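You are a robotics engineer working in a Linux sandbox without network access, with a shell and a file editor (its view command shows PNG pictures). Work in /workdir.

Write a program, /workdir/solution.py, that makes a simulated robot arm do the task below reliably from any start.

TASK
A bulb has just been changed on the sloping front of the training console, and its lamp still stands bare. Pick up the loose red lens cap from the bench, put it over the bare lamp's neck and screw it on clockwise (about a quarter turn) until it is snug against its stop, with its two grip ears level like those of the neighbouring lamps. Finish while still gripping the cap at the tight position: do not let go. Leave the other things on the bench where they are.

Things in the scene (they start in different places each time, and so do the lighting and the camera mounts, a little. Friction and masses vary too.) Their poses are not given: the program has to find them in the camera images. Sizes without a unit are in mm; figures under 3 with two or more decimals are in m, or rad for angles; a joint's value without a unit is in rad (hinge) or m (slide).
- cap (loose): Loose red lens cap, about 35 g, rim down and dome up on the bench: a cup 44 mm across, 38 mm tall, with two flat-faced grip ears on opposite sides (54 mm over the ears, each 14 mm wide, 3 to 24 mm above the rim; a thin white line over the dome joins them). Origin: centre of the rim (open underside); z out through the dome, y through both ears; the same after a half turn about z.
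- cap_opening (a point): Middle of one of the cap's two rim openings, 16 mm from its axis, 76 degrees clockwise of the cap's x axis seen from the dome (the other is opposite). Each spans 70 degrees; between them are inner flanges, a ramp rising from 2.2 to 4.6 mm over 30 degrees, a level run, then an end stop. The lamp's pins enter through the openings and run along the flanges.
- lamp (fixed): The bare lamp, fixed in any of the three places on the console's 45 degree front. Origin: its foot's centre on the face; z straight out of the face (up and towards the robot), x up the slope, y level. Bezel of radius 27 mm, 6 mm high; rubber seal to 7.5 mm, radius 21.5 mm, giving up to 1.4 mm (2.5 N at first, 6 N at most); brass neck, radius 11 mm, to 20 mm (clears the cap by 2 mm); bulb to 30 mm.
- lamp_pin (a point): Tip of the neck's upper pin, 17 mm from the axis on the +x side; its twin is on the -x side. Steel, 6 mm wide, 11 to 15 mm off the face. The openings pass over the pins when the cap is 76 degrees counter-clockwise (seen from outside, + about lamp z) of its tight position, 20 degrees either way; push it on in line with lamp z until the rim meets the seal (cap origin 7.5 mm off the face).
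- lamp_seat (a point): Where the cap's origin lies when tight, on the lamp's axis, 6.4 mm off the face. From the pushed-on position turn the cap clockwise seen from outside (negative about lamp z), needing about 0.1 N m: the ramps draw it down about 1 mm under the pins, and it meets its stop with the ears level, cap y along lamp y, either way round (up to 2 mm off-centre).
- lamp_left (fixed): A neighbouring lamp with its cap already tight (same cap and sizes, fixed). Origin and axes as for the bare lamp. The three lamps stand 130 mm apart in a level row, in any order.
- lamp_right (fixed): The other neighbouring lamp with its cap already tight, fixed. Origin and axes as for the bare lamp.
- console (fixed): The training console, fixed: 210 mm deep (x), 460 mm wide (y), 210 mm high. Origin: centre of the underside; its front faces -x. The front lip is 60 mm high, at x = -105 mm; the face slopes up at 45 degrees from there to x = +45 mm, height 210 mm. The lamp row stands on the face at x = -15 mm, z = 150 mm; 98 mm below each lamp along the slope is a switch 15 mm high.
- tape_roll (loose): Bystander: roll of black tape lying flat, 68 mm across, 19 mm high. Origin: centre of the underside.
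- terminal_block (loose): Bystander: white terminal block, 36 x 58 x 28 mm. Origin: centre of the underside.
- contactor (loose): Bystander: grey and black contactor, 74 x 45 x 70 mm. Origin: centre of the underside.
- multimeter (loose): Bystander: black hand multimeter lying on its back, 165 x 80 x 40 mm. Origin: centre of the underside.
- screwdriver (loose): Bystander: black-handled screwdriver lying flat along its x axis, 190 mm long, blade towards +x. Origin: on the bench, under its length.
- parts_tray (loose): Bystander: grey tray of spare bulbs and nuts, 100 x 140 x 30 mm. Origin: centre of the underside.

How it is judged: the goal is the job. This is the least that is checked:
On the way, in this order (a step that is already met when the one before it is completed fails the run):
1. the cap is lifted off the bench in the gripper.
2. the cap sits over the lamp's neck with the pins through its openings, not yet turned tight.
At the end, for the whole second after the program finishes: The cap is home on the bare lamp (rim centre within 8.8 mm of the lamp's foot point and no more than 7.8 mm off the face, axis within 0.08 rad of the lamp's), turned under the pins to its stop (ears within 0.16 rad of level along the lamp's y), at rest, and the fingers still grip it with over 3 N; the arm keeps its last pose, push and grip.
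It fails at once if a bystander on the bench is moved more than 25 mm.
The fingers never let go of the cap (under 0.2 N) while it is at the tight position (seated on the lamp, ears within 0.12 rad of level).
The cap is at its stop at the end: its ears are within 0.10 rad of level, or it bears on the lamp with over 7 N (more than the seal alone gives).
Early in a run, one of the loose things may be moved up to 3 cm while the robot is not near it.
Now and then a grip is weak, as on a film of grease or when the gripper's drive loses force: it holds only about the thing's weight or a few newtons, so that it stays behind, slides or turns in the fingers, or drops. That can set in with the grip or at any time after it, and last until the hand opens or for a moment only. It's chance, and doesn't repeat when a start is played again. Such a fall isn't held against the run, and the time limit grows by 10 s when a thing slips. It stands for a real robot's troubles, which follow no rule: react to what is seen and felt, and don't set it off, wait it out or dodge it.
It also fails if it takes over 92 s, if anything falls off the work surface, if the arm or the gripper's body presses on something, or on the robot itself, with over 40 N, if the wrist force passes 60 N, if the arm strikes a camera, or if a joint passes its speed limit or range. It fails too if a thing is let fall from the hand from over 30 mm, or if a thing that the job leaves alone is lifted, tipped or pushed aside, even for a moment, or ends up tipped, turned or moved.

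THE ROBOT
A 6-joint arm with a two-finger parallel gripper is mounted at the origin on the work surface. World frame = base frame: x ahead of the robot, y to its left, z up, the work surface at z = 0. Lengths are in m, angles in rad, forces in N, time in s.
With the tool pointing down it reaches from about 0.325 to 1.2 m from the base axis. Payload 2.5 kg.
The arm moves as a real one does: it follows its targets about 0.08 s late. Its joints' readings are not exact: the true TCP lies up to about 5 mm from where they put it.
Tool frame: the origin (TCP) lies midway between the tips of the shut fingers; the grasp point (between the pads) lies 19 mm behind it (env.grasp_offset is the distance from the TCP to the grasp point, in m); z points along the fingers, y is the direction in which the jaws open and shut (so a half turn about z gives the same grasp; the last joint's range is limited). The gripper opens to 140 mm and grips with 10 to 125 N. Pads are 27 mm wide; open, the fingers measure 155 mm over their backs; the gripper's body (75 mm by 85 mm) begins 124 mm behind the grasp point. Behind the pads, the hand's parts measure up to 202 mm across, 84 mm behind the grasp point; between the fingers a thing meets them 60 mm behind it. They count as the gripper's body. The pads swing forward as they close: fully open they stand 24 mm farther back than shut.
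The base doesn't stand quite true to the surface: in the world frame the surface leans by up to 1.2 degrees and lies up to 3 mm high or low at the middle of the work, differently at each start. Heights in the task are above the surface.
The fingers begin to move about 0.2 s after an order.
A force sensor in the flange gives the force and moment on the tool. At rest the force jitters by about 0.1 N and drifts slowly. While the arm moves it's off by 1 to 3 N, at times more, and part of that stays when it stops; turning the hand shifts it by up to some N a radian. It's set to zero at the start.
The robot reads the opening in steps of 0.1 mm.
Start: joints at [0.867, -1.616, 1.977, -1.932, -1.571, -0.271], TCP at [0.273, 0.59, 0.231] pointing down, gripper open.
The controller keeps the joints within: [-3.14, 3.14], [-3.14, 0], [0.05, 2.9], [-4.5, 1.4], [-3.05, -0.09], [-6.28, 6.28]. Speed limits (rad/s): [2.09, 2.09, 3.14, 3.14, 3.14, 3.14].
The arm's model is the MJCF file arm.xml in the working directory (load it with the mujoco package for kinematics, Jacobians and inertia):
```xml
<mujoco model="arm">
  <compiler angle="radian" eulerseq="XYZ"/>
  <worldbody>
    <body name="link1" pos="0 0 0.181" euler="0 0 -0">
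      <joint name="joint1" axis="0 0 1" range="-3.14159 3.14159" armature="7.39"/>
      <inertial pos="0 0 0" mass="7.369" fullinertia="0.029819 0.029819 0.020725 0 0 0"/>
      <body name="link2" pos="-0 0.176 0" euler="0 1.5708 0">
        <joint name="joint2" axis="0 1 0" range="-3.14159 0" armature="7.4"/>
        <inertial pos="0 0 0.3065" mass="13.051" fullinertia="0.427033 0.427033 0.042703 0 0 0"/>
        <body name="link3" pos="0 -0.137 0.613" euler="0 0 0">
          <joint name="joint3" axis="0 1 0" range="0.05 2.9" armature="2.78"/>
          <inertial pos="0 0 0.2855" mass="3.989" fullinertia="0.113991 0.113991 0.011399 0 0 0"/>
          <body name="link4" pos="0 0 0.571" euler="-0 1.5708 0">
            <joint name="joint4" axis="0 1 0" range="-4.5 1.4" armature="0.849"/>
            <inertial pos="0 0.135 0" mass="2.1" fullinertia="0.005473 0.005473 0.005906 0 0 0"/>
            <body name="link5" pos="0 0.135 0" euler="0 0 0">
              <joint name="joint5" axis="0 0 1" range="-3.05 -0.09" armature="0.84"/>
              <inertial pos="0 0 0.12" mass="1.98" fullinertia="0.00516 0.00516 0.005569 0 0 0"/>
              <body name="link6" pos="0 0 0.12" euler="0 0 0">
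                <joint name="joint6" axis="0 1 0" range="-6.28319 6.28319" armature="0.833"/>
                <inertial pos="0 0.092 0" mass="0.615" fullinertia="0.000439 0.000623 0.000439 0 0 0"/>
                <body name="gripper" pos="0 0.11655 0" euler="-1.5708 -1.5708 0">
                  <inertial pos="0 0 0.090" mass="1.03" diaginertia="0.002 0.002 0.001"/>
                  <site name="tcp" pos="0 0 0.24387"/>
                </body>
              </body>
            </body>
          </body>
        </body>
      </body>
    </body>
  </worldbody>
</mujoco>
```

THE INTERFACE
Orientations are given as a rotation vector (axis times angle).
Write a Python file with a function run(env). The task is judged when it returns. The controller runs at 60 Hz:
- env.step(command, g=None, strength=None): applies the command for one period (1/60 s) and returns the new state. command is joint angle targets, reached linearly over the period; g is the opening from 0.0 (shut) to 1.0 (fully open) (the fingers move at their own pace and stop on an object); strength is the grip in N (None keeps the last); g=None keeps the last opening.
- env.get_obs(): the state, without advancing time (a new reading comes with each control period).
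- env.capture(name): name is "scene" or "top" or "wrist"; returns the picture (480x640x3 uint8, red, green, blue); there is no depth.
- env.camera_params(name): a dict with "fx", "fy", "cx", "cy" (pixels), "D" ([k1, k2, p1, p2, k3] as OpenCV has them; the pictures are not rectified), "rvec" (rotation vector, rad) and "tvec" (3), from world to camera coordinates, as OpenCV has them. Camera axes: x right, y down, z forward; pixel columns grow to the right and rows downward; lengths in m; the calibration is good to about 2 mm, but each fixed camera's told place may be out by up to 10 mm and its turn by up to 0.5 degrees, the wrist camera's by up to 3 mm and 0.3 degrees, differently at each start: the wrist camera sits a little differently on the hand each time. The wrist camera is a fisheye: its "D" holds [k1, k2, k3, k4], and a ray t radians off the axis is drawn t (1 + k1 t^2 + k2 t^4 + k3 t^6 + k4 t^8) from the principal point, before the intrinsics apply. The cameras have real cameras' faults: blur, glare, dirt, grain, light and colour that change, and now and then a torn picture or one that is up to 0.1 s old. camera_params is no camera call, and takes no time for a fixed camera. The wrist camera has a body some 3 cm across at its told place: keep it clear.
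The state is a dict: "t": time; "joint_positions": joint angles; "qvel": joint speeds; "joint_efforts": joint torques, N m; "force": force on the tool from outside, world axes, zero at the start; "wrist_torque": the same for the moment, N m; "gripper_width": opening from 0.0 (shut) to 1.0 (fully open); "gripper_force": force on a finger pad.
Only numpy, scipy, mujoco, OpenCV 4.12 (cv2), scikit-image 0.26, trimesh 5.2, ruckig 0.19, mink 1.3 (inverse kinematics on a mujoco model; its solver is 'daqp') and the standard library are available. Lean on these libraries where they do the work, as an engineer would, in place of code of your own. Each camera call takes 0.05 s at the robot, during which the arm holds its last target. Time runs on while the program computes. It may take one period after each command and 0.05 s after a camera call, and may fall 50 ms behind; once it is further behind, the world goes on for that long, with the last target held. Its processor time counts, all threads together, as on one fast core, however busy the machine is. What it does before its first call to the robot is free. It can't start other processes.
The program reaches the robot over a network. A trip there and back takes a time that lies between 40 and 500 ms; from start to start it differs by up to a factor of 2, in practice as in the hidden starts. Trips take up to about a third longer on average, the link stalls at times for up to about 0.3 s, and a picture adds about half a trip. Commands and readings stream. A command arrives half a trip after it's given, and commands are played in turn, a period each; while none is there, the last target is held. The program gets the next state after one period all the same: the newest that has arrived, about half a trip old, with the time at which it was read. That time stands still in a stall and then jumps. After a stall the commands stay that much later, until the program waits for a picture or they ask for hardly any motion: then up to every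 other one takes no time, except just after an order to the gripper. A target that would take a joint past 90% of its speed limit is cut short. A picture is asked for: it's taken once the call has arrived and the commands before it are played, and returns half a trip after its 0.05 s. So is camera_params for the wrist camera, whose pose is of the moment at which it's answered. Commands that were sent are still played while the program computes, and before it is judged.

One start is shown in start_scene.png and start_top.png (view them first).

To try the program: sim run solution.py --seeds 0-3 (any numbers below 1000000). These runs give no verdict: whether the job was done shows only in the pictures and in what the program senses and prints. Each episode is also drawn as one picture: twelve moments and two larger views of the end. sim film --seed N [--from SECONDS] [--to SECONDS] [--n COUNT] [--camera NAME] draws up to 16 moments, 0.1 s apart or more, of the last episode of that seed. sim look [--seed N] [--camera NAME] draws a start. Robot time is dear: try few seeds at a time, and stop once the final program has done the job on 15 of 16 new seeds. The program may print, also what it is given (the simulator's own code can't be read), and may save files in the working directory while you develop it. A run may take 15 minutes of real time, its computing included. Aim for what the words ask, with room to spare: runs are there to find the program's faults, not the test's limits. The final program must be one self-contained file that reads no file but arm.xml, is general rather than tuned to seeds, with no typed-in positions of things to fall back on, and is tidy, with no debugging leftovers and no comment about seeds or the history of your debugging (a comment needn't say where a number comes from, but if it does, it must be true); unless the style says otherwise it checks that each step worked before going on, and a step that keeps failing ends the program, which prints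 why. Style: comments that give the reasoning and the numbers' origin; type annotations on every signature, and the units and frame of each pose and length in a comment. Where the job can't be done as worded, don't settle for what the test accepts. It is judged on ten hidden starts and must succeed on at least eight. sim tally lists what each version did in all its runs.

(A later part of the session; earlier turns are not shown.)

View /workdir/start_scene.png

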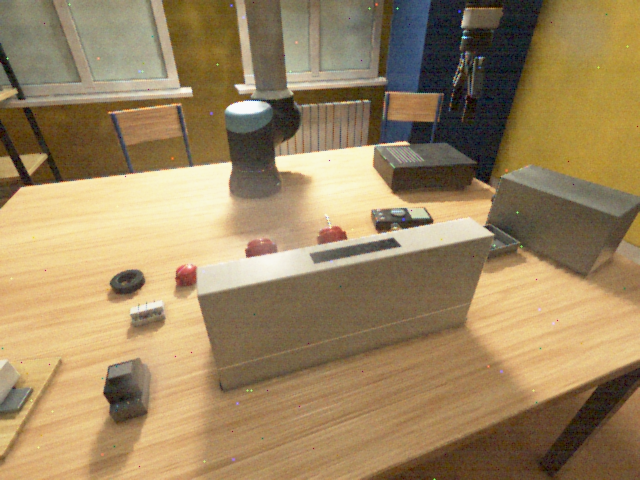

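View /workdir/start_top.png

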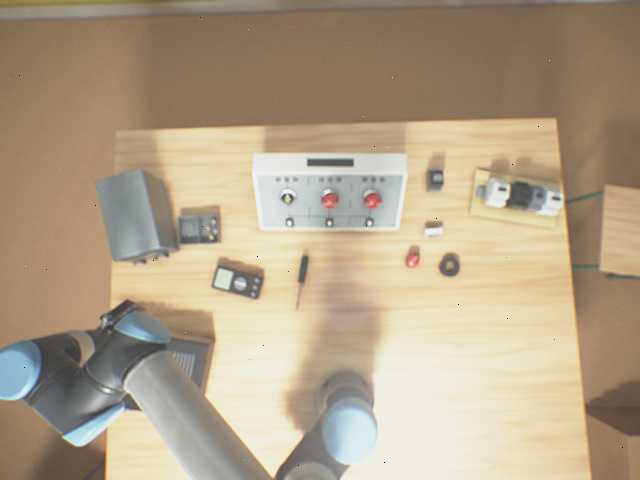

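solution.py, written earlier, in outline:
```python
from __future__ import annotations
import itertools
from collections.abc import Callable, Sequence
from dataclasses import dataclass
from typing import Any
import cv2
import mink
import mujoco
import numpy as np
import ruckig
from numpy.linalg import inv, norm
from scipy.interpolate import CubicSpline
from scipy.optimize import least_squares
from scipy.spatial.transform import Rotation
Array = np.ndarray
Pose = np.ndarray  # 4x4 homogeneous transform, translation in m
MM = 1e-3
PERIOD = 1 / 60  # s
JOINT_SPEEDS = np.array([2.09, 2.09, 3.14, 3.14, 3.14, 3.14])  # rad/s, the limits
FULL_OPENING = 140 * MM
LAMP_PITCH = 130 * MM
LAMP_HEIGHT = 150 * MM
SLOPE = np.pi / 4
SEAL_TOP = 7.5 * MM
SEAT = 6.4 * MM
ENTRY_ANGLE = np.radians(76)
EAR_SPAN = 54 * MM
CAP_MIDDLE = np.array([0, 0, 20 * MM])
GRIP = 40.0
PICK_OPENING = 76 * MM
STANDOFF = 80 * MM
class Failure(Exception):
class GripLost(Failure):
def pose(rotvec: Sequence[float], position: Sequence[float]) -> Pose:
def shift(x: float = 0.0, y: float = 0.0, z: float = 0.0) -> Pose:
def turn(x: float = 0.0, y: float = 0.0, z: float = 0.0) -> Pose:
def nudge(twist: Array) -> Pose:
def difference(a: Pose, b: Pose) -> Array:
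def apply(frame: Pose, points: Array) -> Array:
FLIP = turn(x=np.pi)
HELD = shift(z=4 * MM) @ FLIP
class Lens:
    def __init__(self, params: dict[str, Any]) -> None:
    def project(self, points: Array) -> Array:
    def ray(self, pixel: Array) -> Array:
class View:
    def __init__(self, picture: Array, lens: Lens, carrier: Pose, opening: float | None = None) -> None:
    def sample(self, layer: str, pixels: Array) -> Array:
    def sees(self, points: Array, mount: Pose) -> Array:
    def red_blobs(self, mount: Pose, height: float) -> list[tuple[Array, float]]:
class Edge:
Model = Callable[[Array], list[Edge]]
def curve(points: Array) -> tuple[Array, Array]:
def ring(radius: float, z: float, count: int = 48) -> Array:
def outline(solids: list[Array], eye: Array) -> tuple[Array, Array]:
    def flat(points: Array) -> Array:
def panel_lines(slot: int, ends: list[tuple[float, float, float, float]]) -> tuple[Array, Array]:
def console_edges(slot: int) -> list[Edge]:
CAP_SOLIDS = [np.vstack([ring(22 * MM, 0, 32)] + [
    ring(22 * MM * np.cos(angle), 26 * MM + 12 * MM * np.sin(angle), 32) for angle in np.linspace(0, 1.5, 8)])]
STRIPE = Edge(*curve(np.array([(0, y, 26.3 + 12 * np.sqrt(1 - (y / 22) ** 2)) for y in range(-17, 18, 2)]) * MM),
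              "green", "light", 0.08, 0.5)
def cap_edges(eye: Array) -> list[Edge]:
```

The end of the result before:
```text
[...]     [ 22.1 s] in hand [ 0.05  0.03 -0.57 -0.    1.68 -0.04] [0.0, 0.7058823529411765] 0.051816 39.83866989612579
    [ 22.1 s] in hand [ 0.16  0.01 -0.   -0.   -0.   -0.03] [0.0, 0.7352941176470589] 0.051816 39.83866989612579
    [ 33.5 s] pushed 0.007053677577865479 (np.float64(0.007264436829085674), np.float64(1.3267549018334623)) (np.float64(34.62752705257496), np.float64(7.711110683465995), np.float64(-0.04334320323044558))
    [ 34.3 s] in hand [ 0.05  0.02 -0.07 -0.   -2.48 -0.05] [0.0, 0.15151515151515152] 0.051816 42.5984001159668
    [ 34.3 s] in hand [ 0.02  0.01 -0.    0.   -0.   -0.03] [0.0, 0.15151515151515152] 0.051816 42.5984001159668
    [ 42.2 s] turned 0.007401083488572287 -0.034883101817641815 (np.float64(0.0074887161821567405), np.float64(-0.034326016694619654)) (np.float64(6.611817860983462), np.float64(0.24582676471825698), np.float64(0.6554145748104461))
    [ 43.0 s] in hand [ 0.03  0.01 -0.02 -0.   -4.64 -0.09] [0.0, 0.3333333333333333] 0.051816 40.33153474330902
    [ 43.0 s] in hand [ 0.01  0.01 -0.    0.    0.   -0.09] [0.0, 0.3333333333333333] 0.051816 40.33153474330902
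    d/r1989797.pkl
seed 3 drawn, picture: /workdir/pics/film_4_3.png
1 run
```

View /workdir/pics/film_4_3.png

```bash
cd /workdir; python -c "import matplotlib" ; cat > an.py <<'E'
from solution import *
import pickle,sys
np.set_printoptions(precision=2,suppress=True,linewidth=160)
o=pickle.load(open(sys.argv[1],'rb')); t0,t1,n=float(sys.argv[2]),float(sys.argv[3]),int(sys.argv[4])
class E:
    def get_obs(s): return o['log'][0][2]
rb=Robot(E()); J=o['job']; L=J['lamp']; tare=J.get('tare',np.zeros(6))
for i,(q,g,s) in enumerate(o['log']):
    if t0<=s['t']<=t1 and (i%n==0 or g is not None):
        c=difference(L,rb.forward(q)@J['held']); m=inv(L)@rb.forward(s['joint_positions'])@J['held']; c2=inv(L)@rb.forward(q)@J['held']
        w=(np.r_[s['force'],s['wrist_torque']]-tare).reshape(2,3)@L[:3,:3]
        print(f"{s['t']:.2f} cmd {c2[2,3]*1e3:.2f} {np.degrees(c[5]):.1f} meas",m[:3,3]*1e3,f"{np.degrees(np.arctan2(m[1,0],m[0,0])):.1f}",w[0],w[1],f"w {s['gripper_width']*140:.1f} f {s['gripper_force']:.1f}",g if g is not None else '')
ims=[im[...,::-1] for n,k,im in o['pics'] if n=='wrist'][-8:]
ims=[cv2.resize(im[200:360,260:420],None,fx=3,fy=3,interpolation=cv2.INTER_CUBIC) for im in ims]
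while len(ims)<8: ims.append(ims[0]*0)
cv2.imwrite('m.png',np.vstack([np.hstack(ims[:4]),np.hstack(ims[4:])]))
E
python an.py d/r1989797.pkl 16 18.5 5;python an.py d/r1989797.pkl 23 30 30; python an.py d/r1989797.pkl 30 43 6
```

View /workdir/m.png

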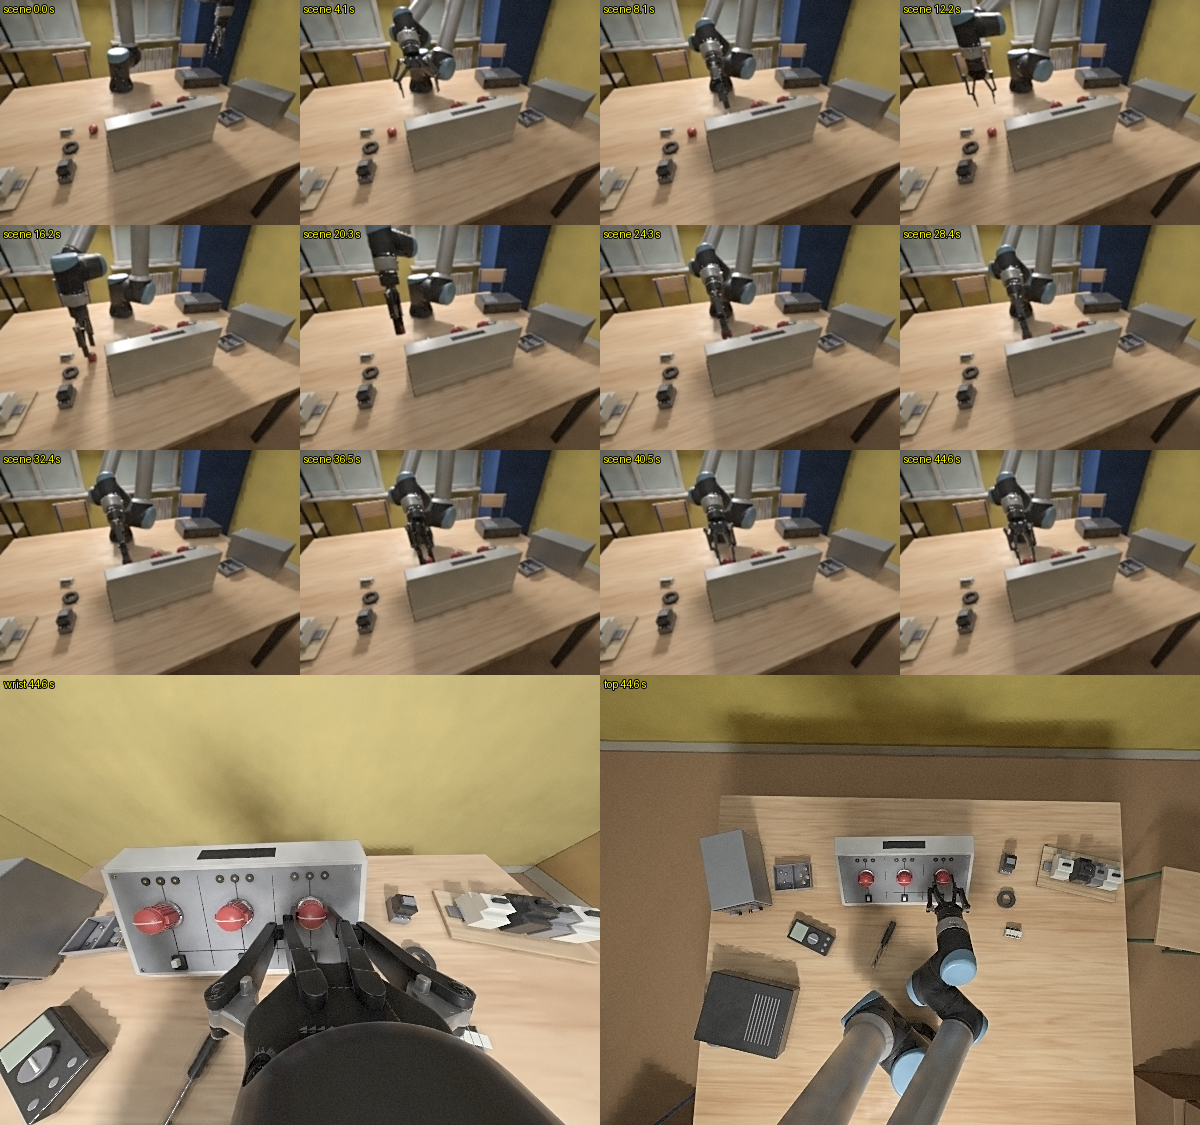

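```text
16.01 cmd 10.33 64.8 meas [-167.33 -161.51   26.54] 74.4 [ 0.05 -0.74  0.04] [-0.   -1.75  0.01] w 76.0 f 0.0 
16.09 cmd 4.82 64.9 meas [-168.2  -161.55   25.61] 74.4 [-0.81 -0.59  0.26] [ 0.01 -1.77  0.02] w 76.0 f 0.0 
16.17 cmd 0.13 64.9 meas [-170.11 -161.56   23.71] 74.4 [ 0.2  -0.36  0.35] [ 0.02 -1.76  0.02] w 76.0 f 0.0 
16.25 cmd -3.24 64.9 meas [-173.67 -161.5    20.24] 74.4 [ 1.12 -0.4   0.97] [ 0.01 -1.75  0.02] w 76.0 f 0.0 
16.34 cmd -5.21 65.0 meas [-179.03 -161.42   15.03] 74.5 [ 0.07 -0.92 -0.17] [ 0.02 -1.78  0.01] w 76.0 f 0.0 
16.43 cmd -5.92 65.0 meas [-184.74 -161.28    9.55] 74.5 [-1.   -0.67  1.05] [ 0.01 -1.78  0.01] w 76.0 f 0.0 
16.51 cmd -5.98 65.0 meas [-190.36 -161.13    4.19] 74.5 [-0.66 -0.56  0.76] [ 0.02 -1.77  0.02] w 76.0 f 0.0 0.0
16.59 cmd -5.98 65.0 meas [-195.08 -160.99   -0.29] 74.5 [-0.43  0.34  0.01] [ 0.01 -1.76  0.02] w 76.0 f 0.0 
16.68 cmd -5.98 65.0 meas [-198.34 -160.92   -3.45] 74.6 [-0.49 -0.62  0.09] [ 0.   -1.76  0.01] w 76.0 f 0.0 
16.76 cmd -5.98 65.0 meas [-200.23 -160.89   -5.26] 74.6 [-0.31 -0.56 -0.32] [ 0.01 -1.79  0.02] w 76.0 f 0.0 
16.84 cmd -5.98 65.0 meas [-200.85 -160.9    -5.89] 74.6 [-0.38 -0.06 -0.32] [ 0.01 -1.78  0.01] w 76.0 f 0.0 
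16.93 cmd -5.98 65.0 meas [-200.88 -160.93   -6.  ] 74.6 [-0.37  0.01  0.17] [ 0.   -1.77  0.02] w 76.0 f 0.0 
17.01 cmd -5.98 65.0 meas [-200.82 -160.97   -5.99] 74.6 [-0.13 -0.21  0.44] [ 0.01 -1.77  0.02] w 76.0 f 0.0 
17.09 cmd -5.98 65.0 meas [-200.81 -160.98   -5.98] 74.6 [-0.31 -0.09  0.04] [ 0.   -1.76  0.01] w 62.0 f 0.0 
17.17 cmd -5.98 65.0 meas [-200.36 -161.29   -5.96] 74.6 [3.15 1.26 4.49] [ 0.35 -1.54 -0.32] w 51.8 f 39.6 
17.26 cmd -5.98 65.0 meas [-200.38 -161.27   -5.96] 74.6 [3.61 0.65 4.78] [ 0.18 -1.63 -0.15] w 51.8 f 39.6 
17.34 cmd -5.98 65.0 meas [-200.39 -161.26   -5.96] 74.6 [3.66 0.78 4.67] [ 0.18 -1.61 -0.17] w 51.8 f 39.6 
17.42 cmd -5.98 65.0 meas [-200.39 -161.27   -5.96] 74.6 [3.72 0.71 4.64] [ 0.17 -1.61 -0.16] w 51.8 f 39.6 
17.50 cmd -5.98 65.0 meas [-200.39 -161.28   -5.96] 74.6 [3.57 0.74 4.75] [ 0.16 -1.63 -0.16] w 51.8 f 39.6 
17.59 cmd -5.98 65.0 meas [-200.39 -161.27   -5.96] 74.6 [3.65 0.74 4.54] [ 0.17 -1.61 -0.16] w 51.8 f 39.6 
17.68 cmd -5.98 65.0 meas [-200.38 -161.27   -5.96] 74.6 [3.67 0.53 4.75] [ 0.19 -1.6  -0.15] w 51.8 f 39.6 
17.76 cmd -5.89 65.0 meas [-200.39 -161.26   -5.96] 74.6 [3.69 0.84 4.52] [ 0.16 -1.6  -0.16] w 51.8 f 39.6 
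17.84 cmd -4.30 65.0 meas [-200.38 -161.27   -5.96] 74.6 [3.7  0.74 4.63] [ 0.17 -1.62 -0.14] w 51.8 f 39.6 
17.93 cmd 0.93 65.0 meas [-200.39 -161.27   -5.96] 74.6 [3.79 0.89 4.6 ] [ 0.18 -1.62 -0.16] w 51.8 f 39.6 
18.01 cmd 10.37 65.0 meas [-200.38 -161.27   -5.96] 74.6 [3.61 0.77 4.66] [ 0.19 -1.61 -0.16] w 51.8 f 39.6 
18.08 cmd 23.76 65.0 meas [-200.38 -161.27   -5.96] 74.6 [3.75 0.68 4.65] [ 0.17 -1.61 -0.13] w 51.8 f 39.6 
18.17 cmd 39.25 65.0 meas [-200.37 -161.13   -5.72] 74.6 [-0.46 -0.58 -0.89] [ 0.02 -1.76  0.02] w 51.8 f 39.8 
18.26 cmd 54.39 65.0 meas [-198.61 -160.82   -3.45] 74.6 [-1.09  0.13 -2.14] [ 0.   -1.76  0.03] w 51.8 f 39.8 
18.34 cmd 66.76 65.0 meas [-192.97 -160.68    2.34] 74.6 [-0.65  0.91 -1.4 ] [ 0.01 -1.79  0.01] w 51.8 f 39.8 
18.43 cmd 74.99 65.0 meas [-183.03 -160.67   12.29] 74.6 [-2.16  0.33 -0.79] [ 0.01 -1.77  0.02] w 51.8 f 39.8 
18.50 cmd 79.04 65.0 meas [-170.79 -160.75   24.4 ] 74.6 [ 0.83 -0.2  -1.81] [-0.02 -1.77  0.05] w 51.8 f 39.8 
23.18 cmd 26.00 76.0 meas [-0.07  0.07 26.68] 76.0 [0.26 0.07 0.42] [-0.01 -0.    0.01] w 51.8 f 39.8 
23.68 cmd 25.08 76.0 meas [-0.05  0.01 25.98] 76.0 [-0.14  0.01 -0.2 ] [-0. -0.  0.] w 51.8 f 39.8 
24.18 cmd 24.01 76.0 meas [-0.02  0.04 25.  ] 76.0 [-0.31  0.14  0.08] [ 0.    0.   -0.02] w 51.8 f 39.8 
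24.69 cmd 22.96 76.0 meas [-0.05  0.01 23.95] 76.0 [-0.13  0.04  0.26] [-0.01 -0.    0.02] w 51.8 f 39.8 
25.18 cmd 21.84 76.0 meas [-0.05  0.02 22.8 ] 76.0 [0.08 0.24 0.27] [ 0.01  0.02 -0.01] w 51.8 f 39.8 
25.69 cmd 20.51 76.0 meas [-0.07  0.01 21.44] 76.0 [ 0.02 -0.31  0.47] [-0.01 -0.01  0.02] w 51.8 f 39.8 
26.18 cmd 19.29 76.0 meas [-0.03  0.02 20.26] 76.0 [-0.06  0.2   0.12] [-0.01 -0.    0.02] w 51.8 f 39.8 
26.69 cmd 18.09 76.0 meas [-0.06  0.02 19.05] 76.0 [-0.14  0.22  0.05] [-0.01 -0.    0.02] w 51.8 f 39.8 
27.18 cmd 16.93 76.0 meas [-0.05  0.02 17.92] 76.0 [-0.36 -0.32 -0.01] [ 0.01  0.   -0.  ] w 51.8 f 39.8 
27.69 cmd 15.78 76.0 meas [-0.06  0.03 16.73] 76.0 [-0.55 -0.42  0.18] [-0.01  0.01  0.01] w 51.8 f 39.8 
28.18 cmd 14.59 76.0 meas [-0.04  0.01 15.54] 76.0 [-0.45 -0.54  0.07] [-0.   -0.    0.01] w 51.8 f 39.8 
28.68 cmd 13.34 76.0 meas [-0.04  0.01 14.32] 76.0 [-0.24 -0.11  0.19] [0.   0.01 0.01] w 51.8 f 39.8 
29.19 cmd 12.14 76.0 meas [-0.05  0.01 13.1 ] 76.0 [-0.37  0.16  0.25] [-0.01 -0.01  0.  ] w 51.8 f 39.8 
29.69 cmd 10.97 76.0 meas [-0.05  0.02 11.91] 76.0 [0.24 0.13 0.38] [-0.   -0.01 -0.01] w 51.8 f 39.8 
30.08 cmd 9.99 76.0 meas [-0.05  0.02 10.97] 76.0 [0.07 0.22 0.28] [-0.01  0.   -0.01] w 51.8 f 39.8 
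30.19 cmd 9.79 76.0 meas [-0.06  0.02 10.74] 76.0 [ 0.38 -0.19  0.48] [ 0.   -0.   -0.01] w 51.8 f 39.8 
30.28 cmd 9.57 76.0 meas [-0.05  0.01 10.54] 76.0 [ 0.25 -0.22  0.62] [ 0.01 -0.01  0.  ] w 51.8 f 39.8 
30.38 cmd 9.30 76.0 meas [-0.05  0.01 10.28] 76.0 [ 0.06 -0.34  0.23] [-0.02 -0.01  0.  ] w 51.8 f 39.8 
30.49 cmd 9.07 76.0 meas [-0.06  0.02 10.  ] 76.0 [-0.06 -0.28  0.24] [ 0. -0.  0.] w 51.8 f 39.8 
30.59 cmd 8.92 76.0 meas [-0.05  0.01  9.78] 76.0 [-0.12 -0.51  0.43] [-0. -0. -0.] w 51.8 f 39.8 
30.69 cmd 8.82 76.0 meas [-0.04  0.01  9.56] 76.0 [ 0.03 -0.1   0.35] [-0.    0.01  0.01] w 51.8 f 39.8 
30.78 cmd 8.72 76.0 meas [-0.05  0.01  9.33] 76.0 [ 0.14 -0.03  0.48] [-0.01 -0.01 -0.  ] w 51.8 f 39.8 
30.88 cmd 8.62 76.0 meas [-0.05  0.02  9.08] 76.0 [ 0.17 -0.19  0.4 ] [ 0.01 -0.01 -0.  ] w 51.8 f 39.8 
30.99 cmd 8.52 76.0 meas [-0.04 -0.01  8.92] 76.0 [-0.55 -0.06  3.03] [-0.01  0.18 -0.01] w 51.8 f 40.0 
31.09 cmd 8.42 76.0 meas [-0.05 -0.01  8.82] 76.0 [-0.59 -0.04  3.  ] [-0.01  0.2  -0.02] w 51.8 f 40.0 
31.18 cmd 8.32 76.0 meas [-0.04 -0.01  8.74] 76.0 [-0.67  0.03  3.15] [0.02 0.22 0.01] w 51.8 f 40.1 
31.29 cmd 8.22 76.0 meas [-0.05 -0.    8.63] 76.0 [-0.65  0.07  3.52] [0.02 0.24 0.  ] w 51.8 f 40.1 
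31.39 cmd 8.12 76.0 meas [-0.04 -0.01  8.54] 76.0 [-1.    0.    3.78] [0.03 0.25 0.01] w 51.8 f 40.1 
31.48 cmd 8.02 76.0 meas [-0.03 -0.02  8.45] 76.0 [-0.86  0.01  3.75] [0.03 0.27 0.  ] w 51.8 f 40.1 
31.59 cmd 7.92 76.0 meas [-0.04 -0.01  8.34] 76.0 [-0.76  0.08  4.09] [0.04 0.28 0.  ] w 51.8 f 40.1 
31.69 cmd 7.82 76.0 meas [-0.04 -0.02  8.24] 76.0 [-0.84  0.1   4.56] [0.05 0.3  0.  ] w 51.8 f 40.2 
31.78 cmd 7.72 76.0 meas [-0.04 -0.02  8.15] 76.0 [-0.96  0.04  4.49] [ 0.05  0.31 -0.01] w 51.8 f 40.2 
31.89 cmd 7.62 76.0 meas [-0.04 -0.02  8.04] 76.0 [-1.09 -0.09  4.72] [ 0.05  0.32 -0.02] w 51.8 f 40.2 
31.98 cmd 7.52 76.0 meas [-0.03 -0.01  7.95] 76.0 [-0.94  0.09  4.92] [ 0.06  0.35 -0.  ] w 51.8 f 40.2 
32.09 cmd 7.42 76.0 meas [-0.04 -0.02  7.85] 76.0 [-1.32 -0.13  5.22] [0.07 0.36 0.  ] w 51.8 f 40.2 
32.19 cmd 7.32 76.0 meas [-0.03 -0.02  7.75] 76.0 [-1.14  0.25  5.65] [ 0.07  0.38 -0.  ] w 51.8 f 40.2 
32.29 cmd 7.22 76.0 meas [-0.04 -0.02  7.65] 76.0 [-1.48  0.28  5.82] [ 0.08  0.38 -0.01] w 51.8 f 40.3 
32.39 cmd 7.12 76.0 meas [-0.03 -0.02  7.55] 76.0 [-1.65 -0.07  5.99] [0.08 0.41 0.02] w 51.8 f 40.3 
32.49 cmd 7.05 76.0 meas [-0.02 -0.02  7.46] 76.0 [-1.91  0.23  8.73] [ 0.16  0.6  -0.  ] w 51.8 f 40.5 
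32.58 cmd 7.05 76.0 meas [-0.   -0.03  7.39] 76.0 [-3.08  0.62 13.24] [0.31 0.93 0.  ] w 51.8 f 40.9 
32.69 cmd 7.05 76.0 meas [ 0.01 -0.04  7.33] 76.0 [-4.72  1.52 22.63] [ 0.64  1.56 -0.02] w 51.8 f 41.6 
32.79 cmd 7.05 76.0 meas [ 0.03 -0.05  7.28] 76.0 [-6.45  2.6  31.56] [ 0.93  2.17 -0.03] w 51.8 f 42.3 
32.89 cmd 7.05 76.0 meas [ 0.04 -0.05  7.26] 76.0 [-7.41  2.82 35.41] [ 1.07  2.48 -0.04] w 51.8 f 42.6 
32.98 cmd 7.05 76.0 meas [ 0.04 -0.04  7.26] 76.0 [-7.31  2.85 34.78] [ 1.04  2.43 -0.02] w 51.8 f 42.6 
33.09 cmd 7.05 76.0 meas [ 0.03 -0.05  7.26] 76.0 [-7.12  2.74 34.63] [ 1.04  2.43 -0.03] w 51.8 f 42.6 
33.18 cmd 7.05 76.0 meas [ 0.04 -0.04  7.26] 76.0 [-7.14  2.84 34.53] [ 1.01  2.45 -0.03] w 51.8 f 42.6 
33.29 cmd 7.05 76.0 meas [ 0.05 -0.05  7.27] 76.0 [-7.17  2.79 34.55] [ 1.03  2.43 -0.04] w 51.8 f 42.6 
33.39 cmd 7.05 76.0 meas [ 0.04 -0.05  7.26] 76.0 [-7.08  2.97 34.68] [ 1.05  2.42 -0.02] w 51.8 f 42.6 
33.48 cmd 7.05 76.0 meas [ 0.03 -0.05  7.26] 76.0 [-7.37  2.77 34.67] [ 1.04  2.43 -0.02] w 51.8 f 42.6 
33.59 cmd 7.05 76.0 meas [ 0.04 -0.05  7.26] 76.0 [-7.09  2.89 34.49] [ 1.04  2.42 -0.04] w 51.8 f 42.6 
33.69 cmd 7.05 76.0 meas [ 0.04 -0.04  7.26] 76.0 [-7.16  3.01 34.6 ] [ 1.05  2.45 -0.02] w 51.8 f 42.6 
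34.34 cmd 7.12 74.5 meas [ 0.05 -0.05  7.26] 76.0 [-7.14  2.92 34.58] [ 1.03  2.45 -0.03] w 51.8 f 42.6 
34.44 cmd 7.22 72.2 meas [ 0.04 -0.05  7.27] 76.0 [-7.19  2.75 34.8 ] [ 1.04  2.43 -0.02] w 51.8 f 42.6 
34.53 cmd 7.32 69.9 meas [ 0.04 -0.05  7.26] 76.0 [-7.06  3.06 34.4 ] [ 1.04  2.43 -0.03] w 51.8 f 42.6 
34.63 cmd 7.42 67.6 meas [ 0.04 -0.05  7.26] 76.0 [-7.18  2.83 34.52] [1.03 2.43 0.01] w 51.8 f 42.5 
34.73 cmd 7.51 65.3 meas [ 0.13 -0.14  7.32] 74.7 [-4.27  0.68 23.27] [0.41 1.33 0.18] w 51.8 f 41.7 
34.84 cmd 7.56 63.0 meas [ 0.24 -0.17  7.39] 72.3 [-1.23  0.15 13.5 ] [0.08 0.44 0.14] w 51.8 f 40.9 
34.94 cmd 7.58 60.7 meas [ 0.29 -0.16  7.46] 70.0 [ 0.43 -0.31  8.74] [-0.04  0.04  0.1 ] w 51.8 f 40.5 
35.04 cmd 7.58 58.4 meas [ 0.25 -0.13  7.52] 67.7 [-0.67  0.21  5.8 ] [-0.03 -0.11  0.06] w 51.8 f 40.3 
35.13 cmd 7.57 56.1 meas [ 0.21 -0.12  7.59] 65.6 [ 0.4  -0.16  6.23] [-0.02 -0.09  0.06] w 51.8 f 40.3 
35.24 cmd 7.57 53.8 meas [ 0.2  -0.1   7.64] 63.1 [-0.43 -0.42  5.19] [-0.01 -0.08  0.06] w 51.8 f 40.3 
35.34 cmd 7.56 51.6 meas [ 0.18 -0.09  7.65] 60.9 [0.46 0.02 5.52] [ 0.02 -0.06  0.05] w 51.8 f 40.3 
35.44 cmd 7.56 49.3 meas [ 0.18 -0.09  7.65] 58.6 [-0.26  0.34  5.74] [-0.   -0.06  0.06] w 51.8 f 40.3 
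35.54 cmd 7.55 47.0 meas [ 0.18 -0.08  7.65] 56.3 [0.06 0.28 6.08] [ 0.01 -0.03  0.05] w 51.8 f 40.3 
35.63 cmd 7.55 44.7 meas [ 0.17 -0.08  7.64] 54.2 [ 0.33 -0.84  5.55] [-0.01 -0.03  0.05] w 51.8 f 40.3 
35.73 cmd 7.54 42.4 meas [ 0.18 -0.08  7.64] 51.9 [ 0.67 -0.85  5.38] [ 0.01 -0.05  0.06] w 51.8 f 40.3 
35.84 cmd 7.54 40.1 meas [ 0.18 -0.07  7.63] 49.4 [-0.11 -0.52  5.49] [ 0.04 -0.05  0.05] w 51.8 f 40.3 
35.93 cmd 7.53 37.8 meas [ 0.18 -0.08  7.63] 47.3 [0.29 0.26 6.4 ] [ 0.03 -0.07  0.06] w 51.8 f 40.3 
36.03 cmd 7.53 35.5 meas [ 0.18 -0.08  7.63] 45.0 [0.29 0.02 5.66] [ 0.02 -0.06  0.05] w 51.8 f 40.3 
36.14 cmd 7.52 33.2 meas [ 0.19 -0.08  7.62] 42.5 [ 0.27 -0.4   5.71] [ 0.01 -0.06  0.05] w 51.8 f 40.3 
36.24 cmd 7.52 30.9 meas [ 0.18 -0.08  7.61] 40.2 [ 0.11 -0.13  5.83] [ 0.03 -0.06  0.05] w 51.8 f 40.3 
36.33 cmd 7.51 28.6 meas [ 0.17 -0.07  7.6 ] 38.1 [ 0.28 -0.11  5.8 ] [ 0.01 -0.07  0.05] w 51.8 f 40.3 
36.43 cmd 7.51 26.3 meas [ 0.18 -0.07  7.61] 35.8 [-0.08 -0.62  6.2 ] [ 0.   -0.05  0.06] w 51.8 f 40.3 
36.53 cmd 7.50 24.1 meas [ 0.18 -0.08  7.6 ] 33.5 [ 0.52 -0.92  5.25] [ 0.   -0.07  0.03] w 51.8 f 40.3 
36.63 cmd 7.50 21.8 meas [ 0.18 -0.08  7.59] 31.3 [ 0.42 -0.84  6.52] [ 0.02 -0.08  0.04] w 51.8 f 40.3 
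36.74 cmd 7.50 19.5 meas [ 0.19 -0.08  7.59] 28.8 [-0.14 -1.01  5.53] [ 0.   -0.08  0.07] w 51.8 f 40.3 
36.84 cmd 7.49 17.2 meas [ 0.19 -0.09  7.59] 26.5 [-0.31 -0.89  6.64] [ 0.01 -0.09  0.07] w 51.8 f 40.3 
36.93 cmd 7.49 14.9 meas [ 0.19 -0.09  7.59] 24.4 [ 0.73 -1.29  5.9 ] [ 0.   -0.07  0.04] w 51.8 f 40.3 
37.04 cmd 7.49 12.6 meas [ 0.19 -0.09  7.58] 21.9 [ 0.67 -0.84  5.79] [ 0.01 -0.07  0.04] w 51.8 f 40.3 
37.14 cmd 7.48 10.3 meas [ 0.19 -0.1   7.58] 19.6 [ 0.68 -1.33  5.11] [-0.02 -0.07  0.05] w 51.8 f 40.3 
37.23 cmd 7.47 8.0 meas [ 0.2  -0.1   7.58] 17.5 [-0.   -0.28  5.82] [-0.01 -0.08  0.06] w 51.8 f 40.3 
37.34 cmd 7.47 6.7 meas [ 0.19 -0.1   7.57] 15.0 [ 1.29 -0.62  6.31] [-0.03 -0.09  0.03] w 51.8 f 40.3 
37.44 cmd 7.46 6.5 meas [ 0.2  -0.1   7.57] 12.7 [ 0.95 -1.63  5.93] [-0.03 -0.09  0.05] w 51.8 f 40.3 
37.54 cmd 7.46 6.3 meas [ 0.19 -0.1   7.56] 10.4 [ 0.95 -0.95  6.04] [-0.02 -0.08  0.05] w 51.8 f 40.3 
37.63 cmd 7.45 6.1 meas [ 0.2  -0.1   7.56] 8.3 [ 0.72 -1.43  5.52] [-0.02 -0.09  0.04] w 51.8 f 40.3 
37.74 cmd 7.45 5.8 meas [ 0.2  -0.09  7.55] 6.9 [ 0.27 -1.52  5.84] [-0.05 -0.1   0.04] w 51.8 f 40.3 
37.84 cmd 7.45 5.6 meas [ 0.19 -0.1   7.55] 6.6 [ 0.19 -1.41  6.2 ] [-0.04 -0.1   0.04] w 51.8 f 40.3 
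37.93 cmd 7.44 5.4 meas [ 0.2  -0.1   7.54] 6.3 [ 0.17 -0.92  5.92] [-0.02 -0.08  0.04] w 51.8 f 40.3 
38.03 cmd 7.44 5.1 meas [ 0.2  -0.1   7.54] 6.1 [ 0.11 -1.26  6.24] [-0.04 -0.09  0.04] w 51.8 f 40.3 
38.13 cmd 7.43 4.9 meas [ 0.19 -0.09  7.53] 5.9 [ 0.19 -1.23  6.06] [-0.04 -0.08  0.06] w 51.8 f 40.3 
38.24 cmd 7.43 4.7 meas [ 0.2  -0.1   7.53] 5.6 [ 0.07 -1.57  6.19] [-0.02 -0.11  0.05] w 51.8 f 40.3 
38.34 cmd 7.43 4.5 meas [ 0.2  -0.09  7.53] 5.4 [ 0.02 -1.43  6.05] [-0.03 -0.1   0.06] w 51.8 f 40.3 
38.44 cmd 7.42 4.2 meas [ 0.2  -0.09  7.52] 5.2 [ 0.17 -1.51  6.16] [-0.06 -0.07  0.05] w 51.8 f 40.3 
38.53 cmd 7.42 4.0 meas [ 0.2  -0.1   7.52] 5.0 [ 0.56 -1.78  6.08] [-0.04 -0.09  0.04] w 51.8 f 40.3 
38.64 cmd 7.42 3.8 meas [ 0.2  -0.1   7.52] 4.7 [ 0.62 -1.64  6.16] [-0.02 -0.09  0.04] w 51.8 f 40.3 
38.73 cmd 7.41 3.5 meas [ 0.2  -0.11  7.51] 4.5 [ 0.52 -1.28  5.72] [-0.04 -0.08  0.04] w 51.8 f 40.3 
38.84 cmd 7.41 3.3 meas [ 0.2 -0.1  7.5] 4.3 [ 0.25 -1.53  5.97] [-0.05 -0.09  0.04] w 51.8 f 40.3 
38.94 cmd 7.40 3.1 meas [ 0.2  -0.1   7.51] 4.0 [-0.01 -1.23  6.3 ] [-0.03 -0.1   0.05] w 51.8 f 40.3 
39.04 cmd 7.40 2.9 meas [ 0.2 -0.1  7.5] 3.8 [ 0.48 -1.38  6.33] [-0.03 -0.07  0.07] w 51.8 f 40.3 
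39.13 cmd 7.40 2.6 meas [ 0.19 -0.1   7.5 ] 3.6 [ 0.93 -1.02  6.17] [-0.03 -0.08  0.05] w 51.8 f 40.3 
39.24 cmd 7.39 2.4 meas [ 0.21 -0.1   7.5 ] 3.3 [ 0.7  -1.28  6.28] [-0.03 -0.08  0.05] w 51.8 f 40.3 
39.33 cmd 7.39 2.2 meas [ 0.2  -0.1   7.49] 3.1 [ 0.62 -1.1   6.34] [-0.03 -0.09  0.04] w 51.8 f 40.3 
39.43 cmd 7.39 1.9 meas [ 0.21 -0.11  7.49] 2.9 [ 0.72 -1.37  6.4 ] [-0.03 -0.08  0.04] w 51.8 f 40.3 
39.54 cmd 7.39 1.7 meas [ 0.2  -0.1   7.49] 2.7 [ 0.52 -0.87  6.61] [-0.02 -0.06  0.06] w 51.8 f 40.3 
39.64 cmd 7.39 1.5 meas [ 0.2  -0.1   7.48] 2.4 [ 0.63 -0.73  7.03] [-0.02 -0.06  0.05] w 51.8 f 40.3 
39.73 cmd 7.39 1.2 meas [ 0.22 -0.1   7.49] 2.2 [ 0.49 -1.    7.3 ] [-0.03 -0.05  0.04] w 51.8 f 40.3 
39.83 cmd 7.39 1.0 meas [ 0.22 -0.1   7.49] 2.0 [ 0.2  -1.17  7.12] [-0.04 -0.06  0.07] w 51.8 f 40.3 
39.94 cmd 7.39 0.8 meas [ 0.22 -0.11  7.48] 1.7 [ 0.26 -1.3   7.31] [-0.02 -0.07  0.07] w 51.8 f 40.4 
40.03 cmd 7.39 0.6 meas [ 0.22 -0.11  7.48] 1.5 [ 0.57 -1.42  7.61] [-0.02 -0.05  0.05] w 51.8 f 40.4 
40.14 cmd 7.39 0.3 meas [ 0.23 -0.11  7.49] 1.3 [ 0.34 -1.27  7.01] [-0.02 -0.04  0.07] w 51.8 f 40.4 
40.24 cmd 7.39 0.1 meas [ 0.22 -0.11  7.48] 1.0 [ 0.1  -1.06  6.83] [-0.02 -0.05  0.07] w 51.8 f 40.4 
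40.33 cmd 7.39 -0.1 meas [ 0.22 -0.11  7.48] 0.8 [ 0.22 -1.46  6.51] [-0.04 -0.06  0.05] w 51.8 f 40.4 
40.43 cmd 7.39 -0.4 meas [ 0.22 -0.11  7.49] 0.6 [ 0.06 -1.42  6.55] [-0.03 -0.05  0.05] w 51.8 f 40.3 
40.54 cmd 7.39 -0.6 meas [ 0.22 -0.11  7.49] 0.4 [ 0.32 -1.56  7.07] [-0.02 -0.07  0.06] w 51.8 f 40.3 
40.64 cmd 7.39 -0.8 meas [ 0.21 -0.09  7.48] 0.1 [ 0.15 -0.99  7.08] [ 0.09 -0.03  0.06] w 51.8 f 40.4 
40.73 cmd 7.39 -1.0 meas [ 0.21 -0.07  7.48] -0.1 [ 0.1  -0.82  7.33] [ 0.19 -0.03  0.07] w 51.8 f 40.4 
40.84 cmd 7.39 -1.3 meas [ 0.2  -0.06  7.48] -0.3 [ 0.39 -0.28  7.66] [ 0.21 -0.01  0.17] w 51.8 f 40.4 
40.93 cmd 7.40 -1.5 meas [ 0.2  -0.05  7.48] -0.5 [ 0.11 -0.23  7.71] [0.25 0.   0.22] w 51.8 f 40.4 
41.04 cmd 7.40 -1.7 meas [ 0.21 -0.04  7.48] -0.8 [-0.06 -0.64  7.54] [0.26 0.04 0.31] w 51.8 f 40.4 
41.14 cmd 7.40 -2.0 meas [ 0.2  -0.04  7.48] -1.0 [ 0.17 -0.44  7.68] [0.27 0.04 0.39] w 51.8 f 40.4 
41.23 cmd 7.40 -2.0 meas [ 0.2  -0.04  7.48] -1.2 [ 0.05 -0.45  7.12] [0.28 0.05 0.45] w 51.8 f 40.4 
41.34 cmd 7.40 -2.0 meas [ 0.19 -0.02  7.48] -1.5 [ 0.02 -0.75  6.85] [0.28 0.08 0.51] w 51.8 f 40.4 
41.43 cmd 7.40 -2.0 meas [ 0.2  -0.02  7.48] -1.7 [-0.42 -0.6   6.32] [0.3  0.08 0.61] w 51.8 f 40.3 
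41.53 cmd 7.40 -2.0 meas [ 0.2  -0.03  7.49] -1.9 [-0.53 -0.01  6.62] [0.3  0.08 0.68] w 51.8 f 40.3 
41.64 cmd 7.40 -2.0 meas [ 0.2  -0.02  7.49] -2.0 [-0.19 -0.2   6.6 ] [0.32 0.08 0.67] w 51.8 f 40.3 
41.74 cmd 7.40 -2.0 meas [ 0.2  -0.01  7.49] -2.0 [-0.29 -0.24  6.64] [0.3  0.1  0.67] w 51.8 f 40.3 
41.84 cmd 7.40 -2.0 meas [ 0.2  -0.01  7.49] -2.0 [-0.24 -0.2   6.47] [0.31 0.08 0.67] w 51.8 f 40.3 
41.93 cmd 7.40 -2.0 meas [ 0.2  -0.02  7.49] -2.0 [-0.34 -0.09  6.75] [0.31 0.08 0.65] w 51.8 f 40.3 
42.03 cmd 7.40 -2.0 meas [ 0.2  -0.01  7.49] -2.0 [-0.22  0.16  6.48] [0.31 0.09 0.66] w 51.8 f 40.3 
42.14 cmd 7.40 -2.0 meas [ 0.2  -0.02  7.48] -2.0 [-0.44 -0.26  6.56] [0.29 0.09 0.67] w 51.8 f 40.3 
42.24 cmd 7.40 -2.0 meas [ 0.2  -0.01  7.49] -2.0 [-0.19 -0.4   6.61] [0.31 0.09 0.66] w 51.8 f 40.3 
42.34 cmd 7.40 -2.0 meas [ 0.19 -0.01  7.49] -2.0 [-0.37 -0.18  6.51] [0.3  0.07 0.66] w 51.8 f 40.3 
Traceback (most recent call last):
  File "<string>", line 1, in <module>
    import matplotlib
ModuleNotFoundError: No module named 'matplotlib'
```

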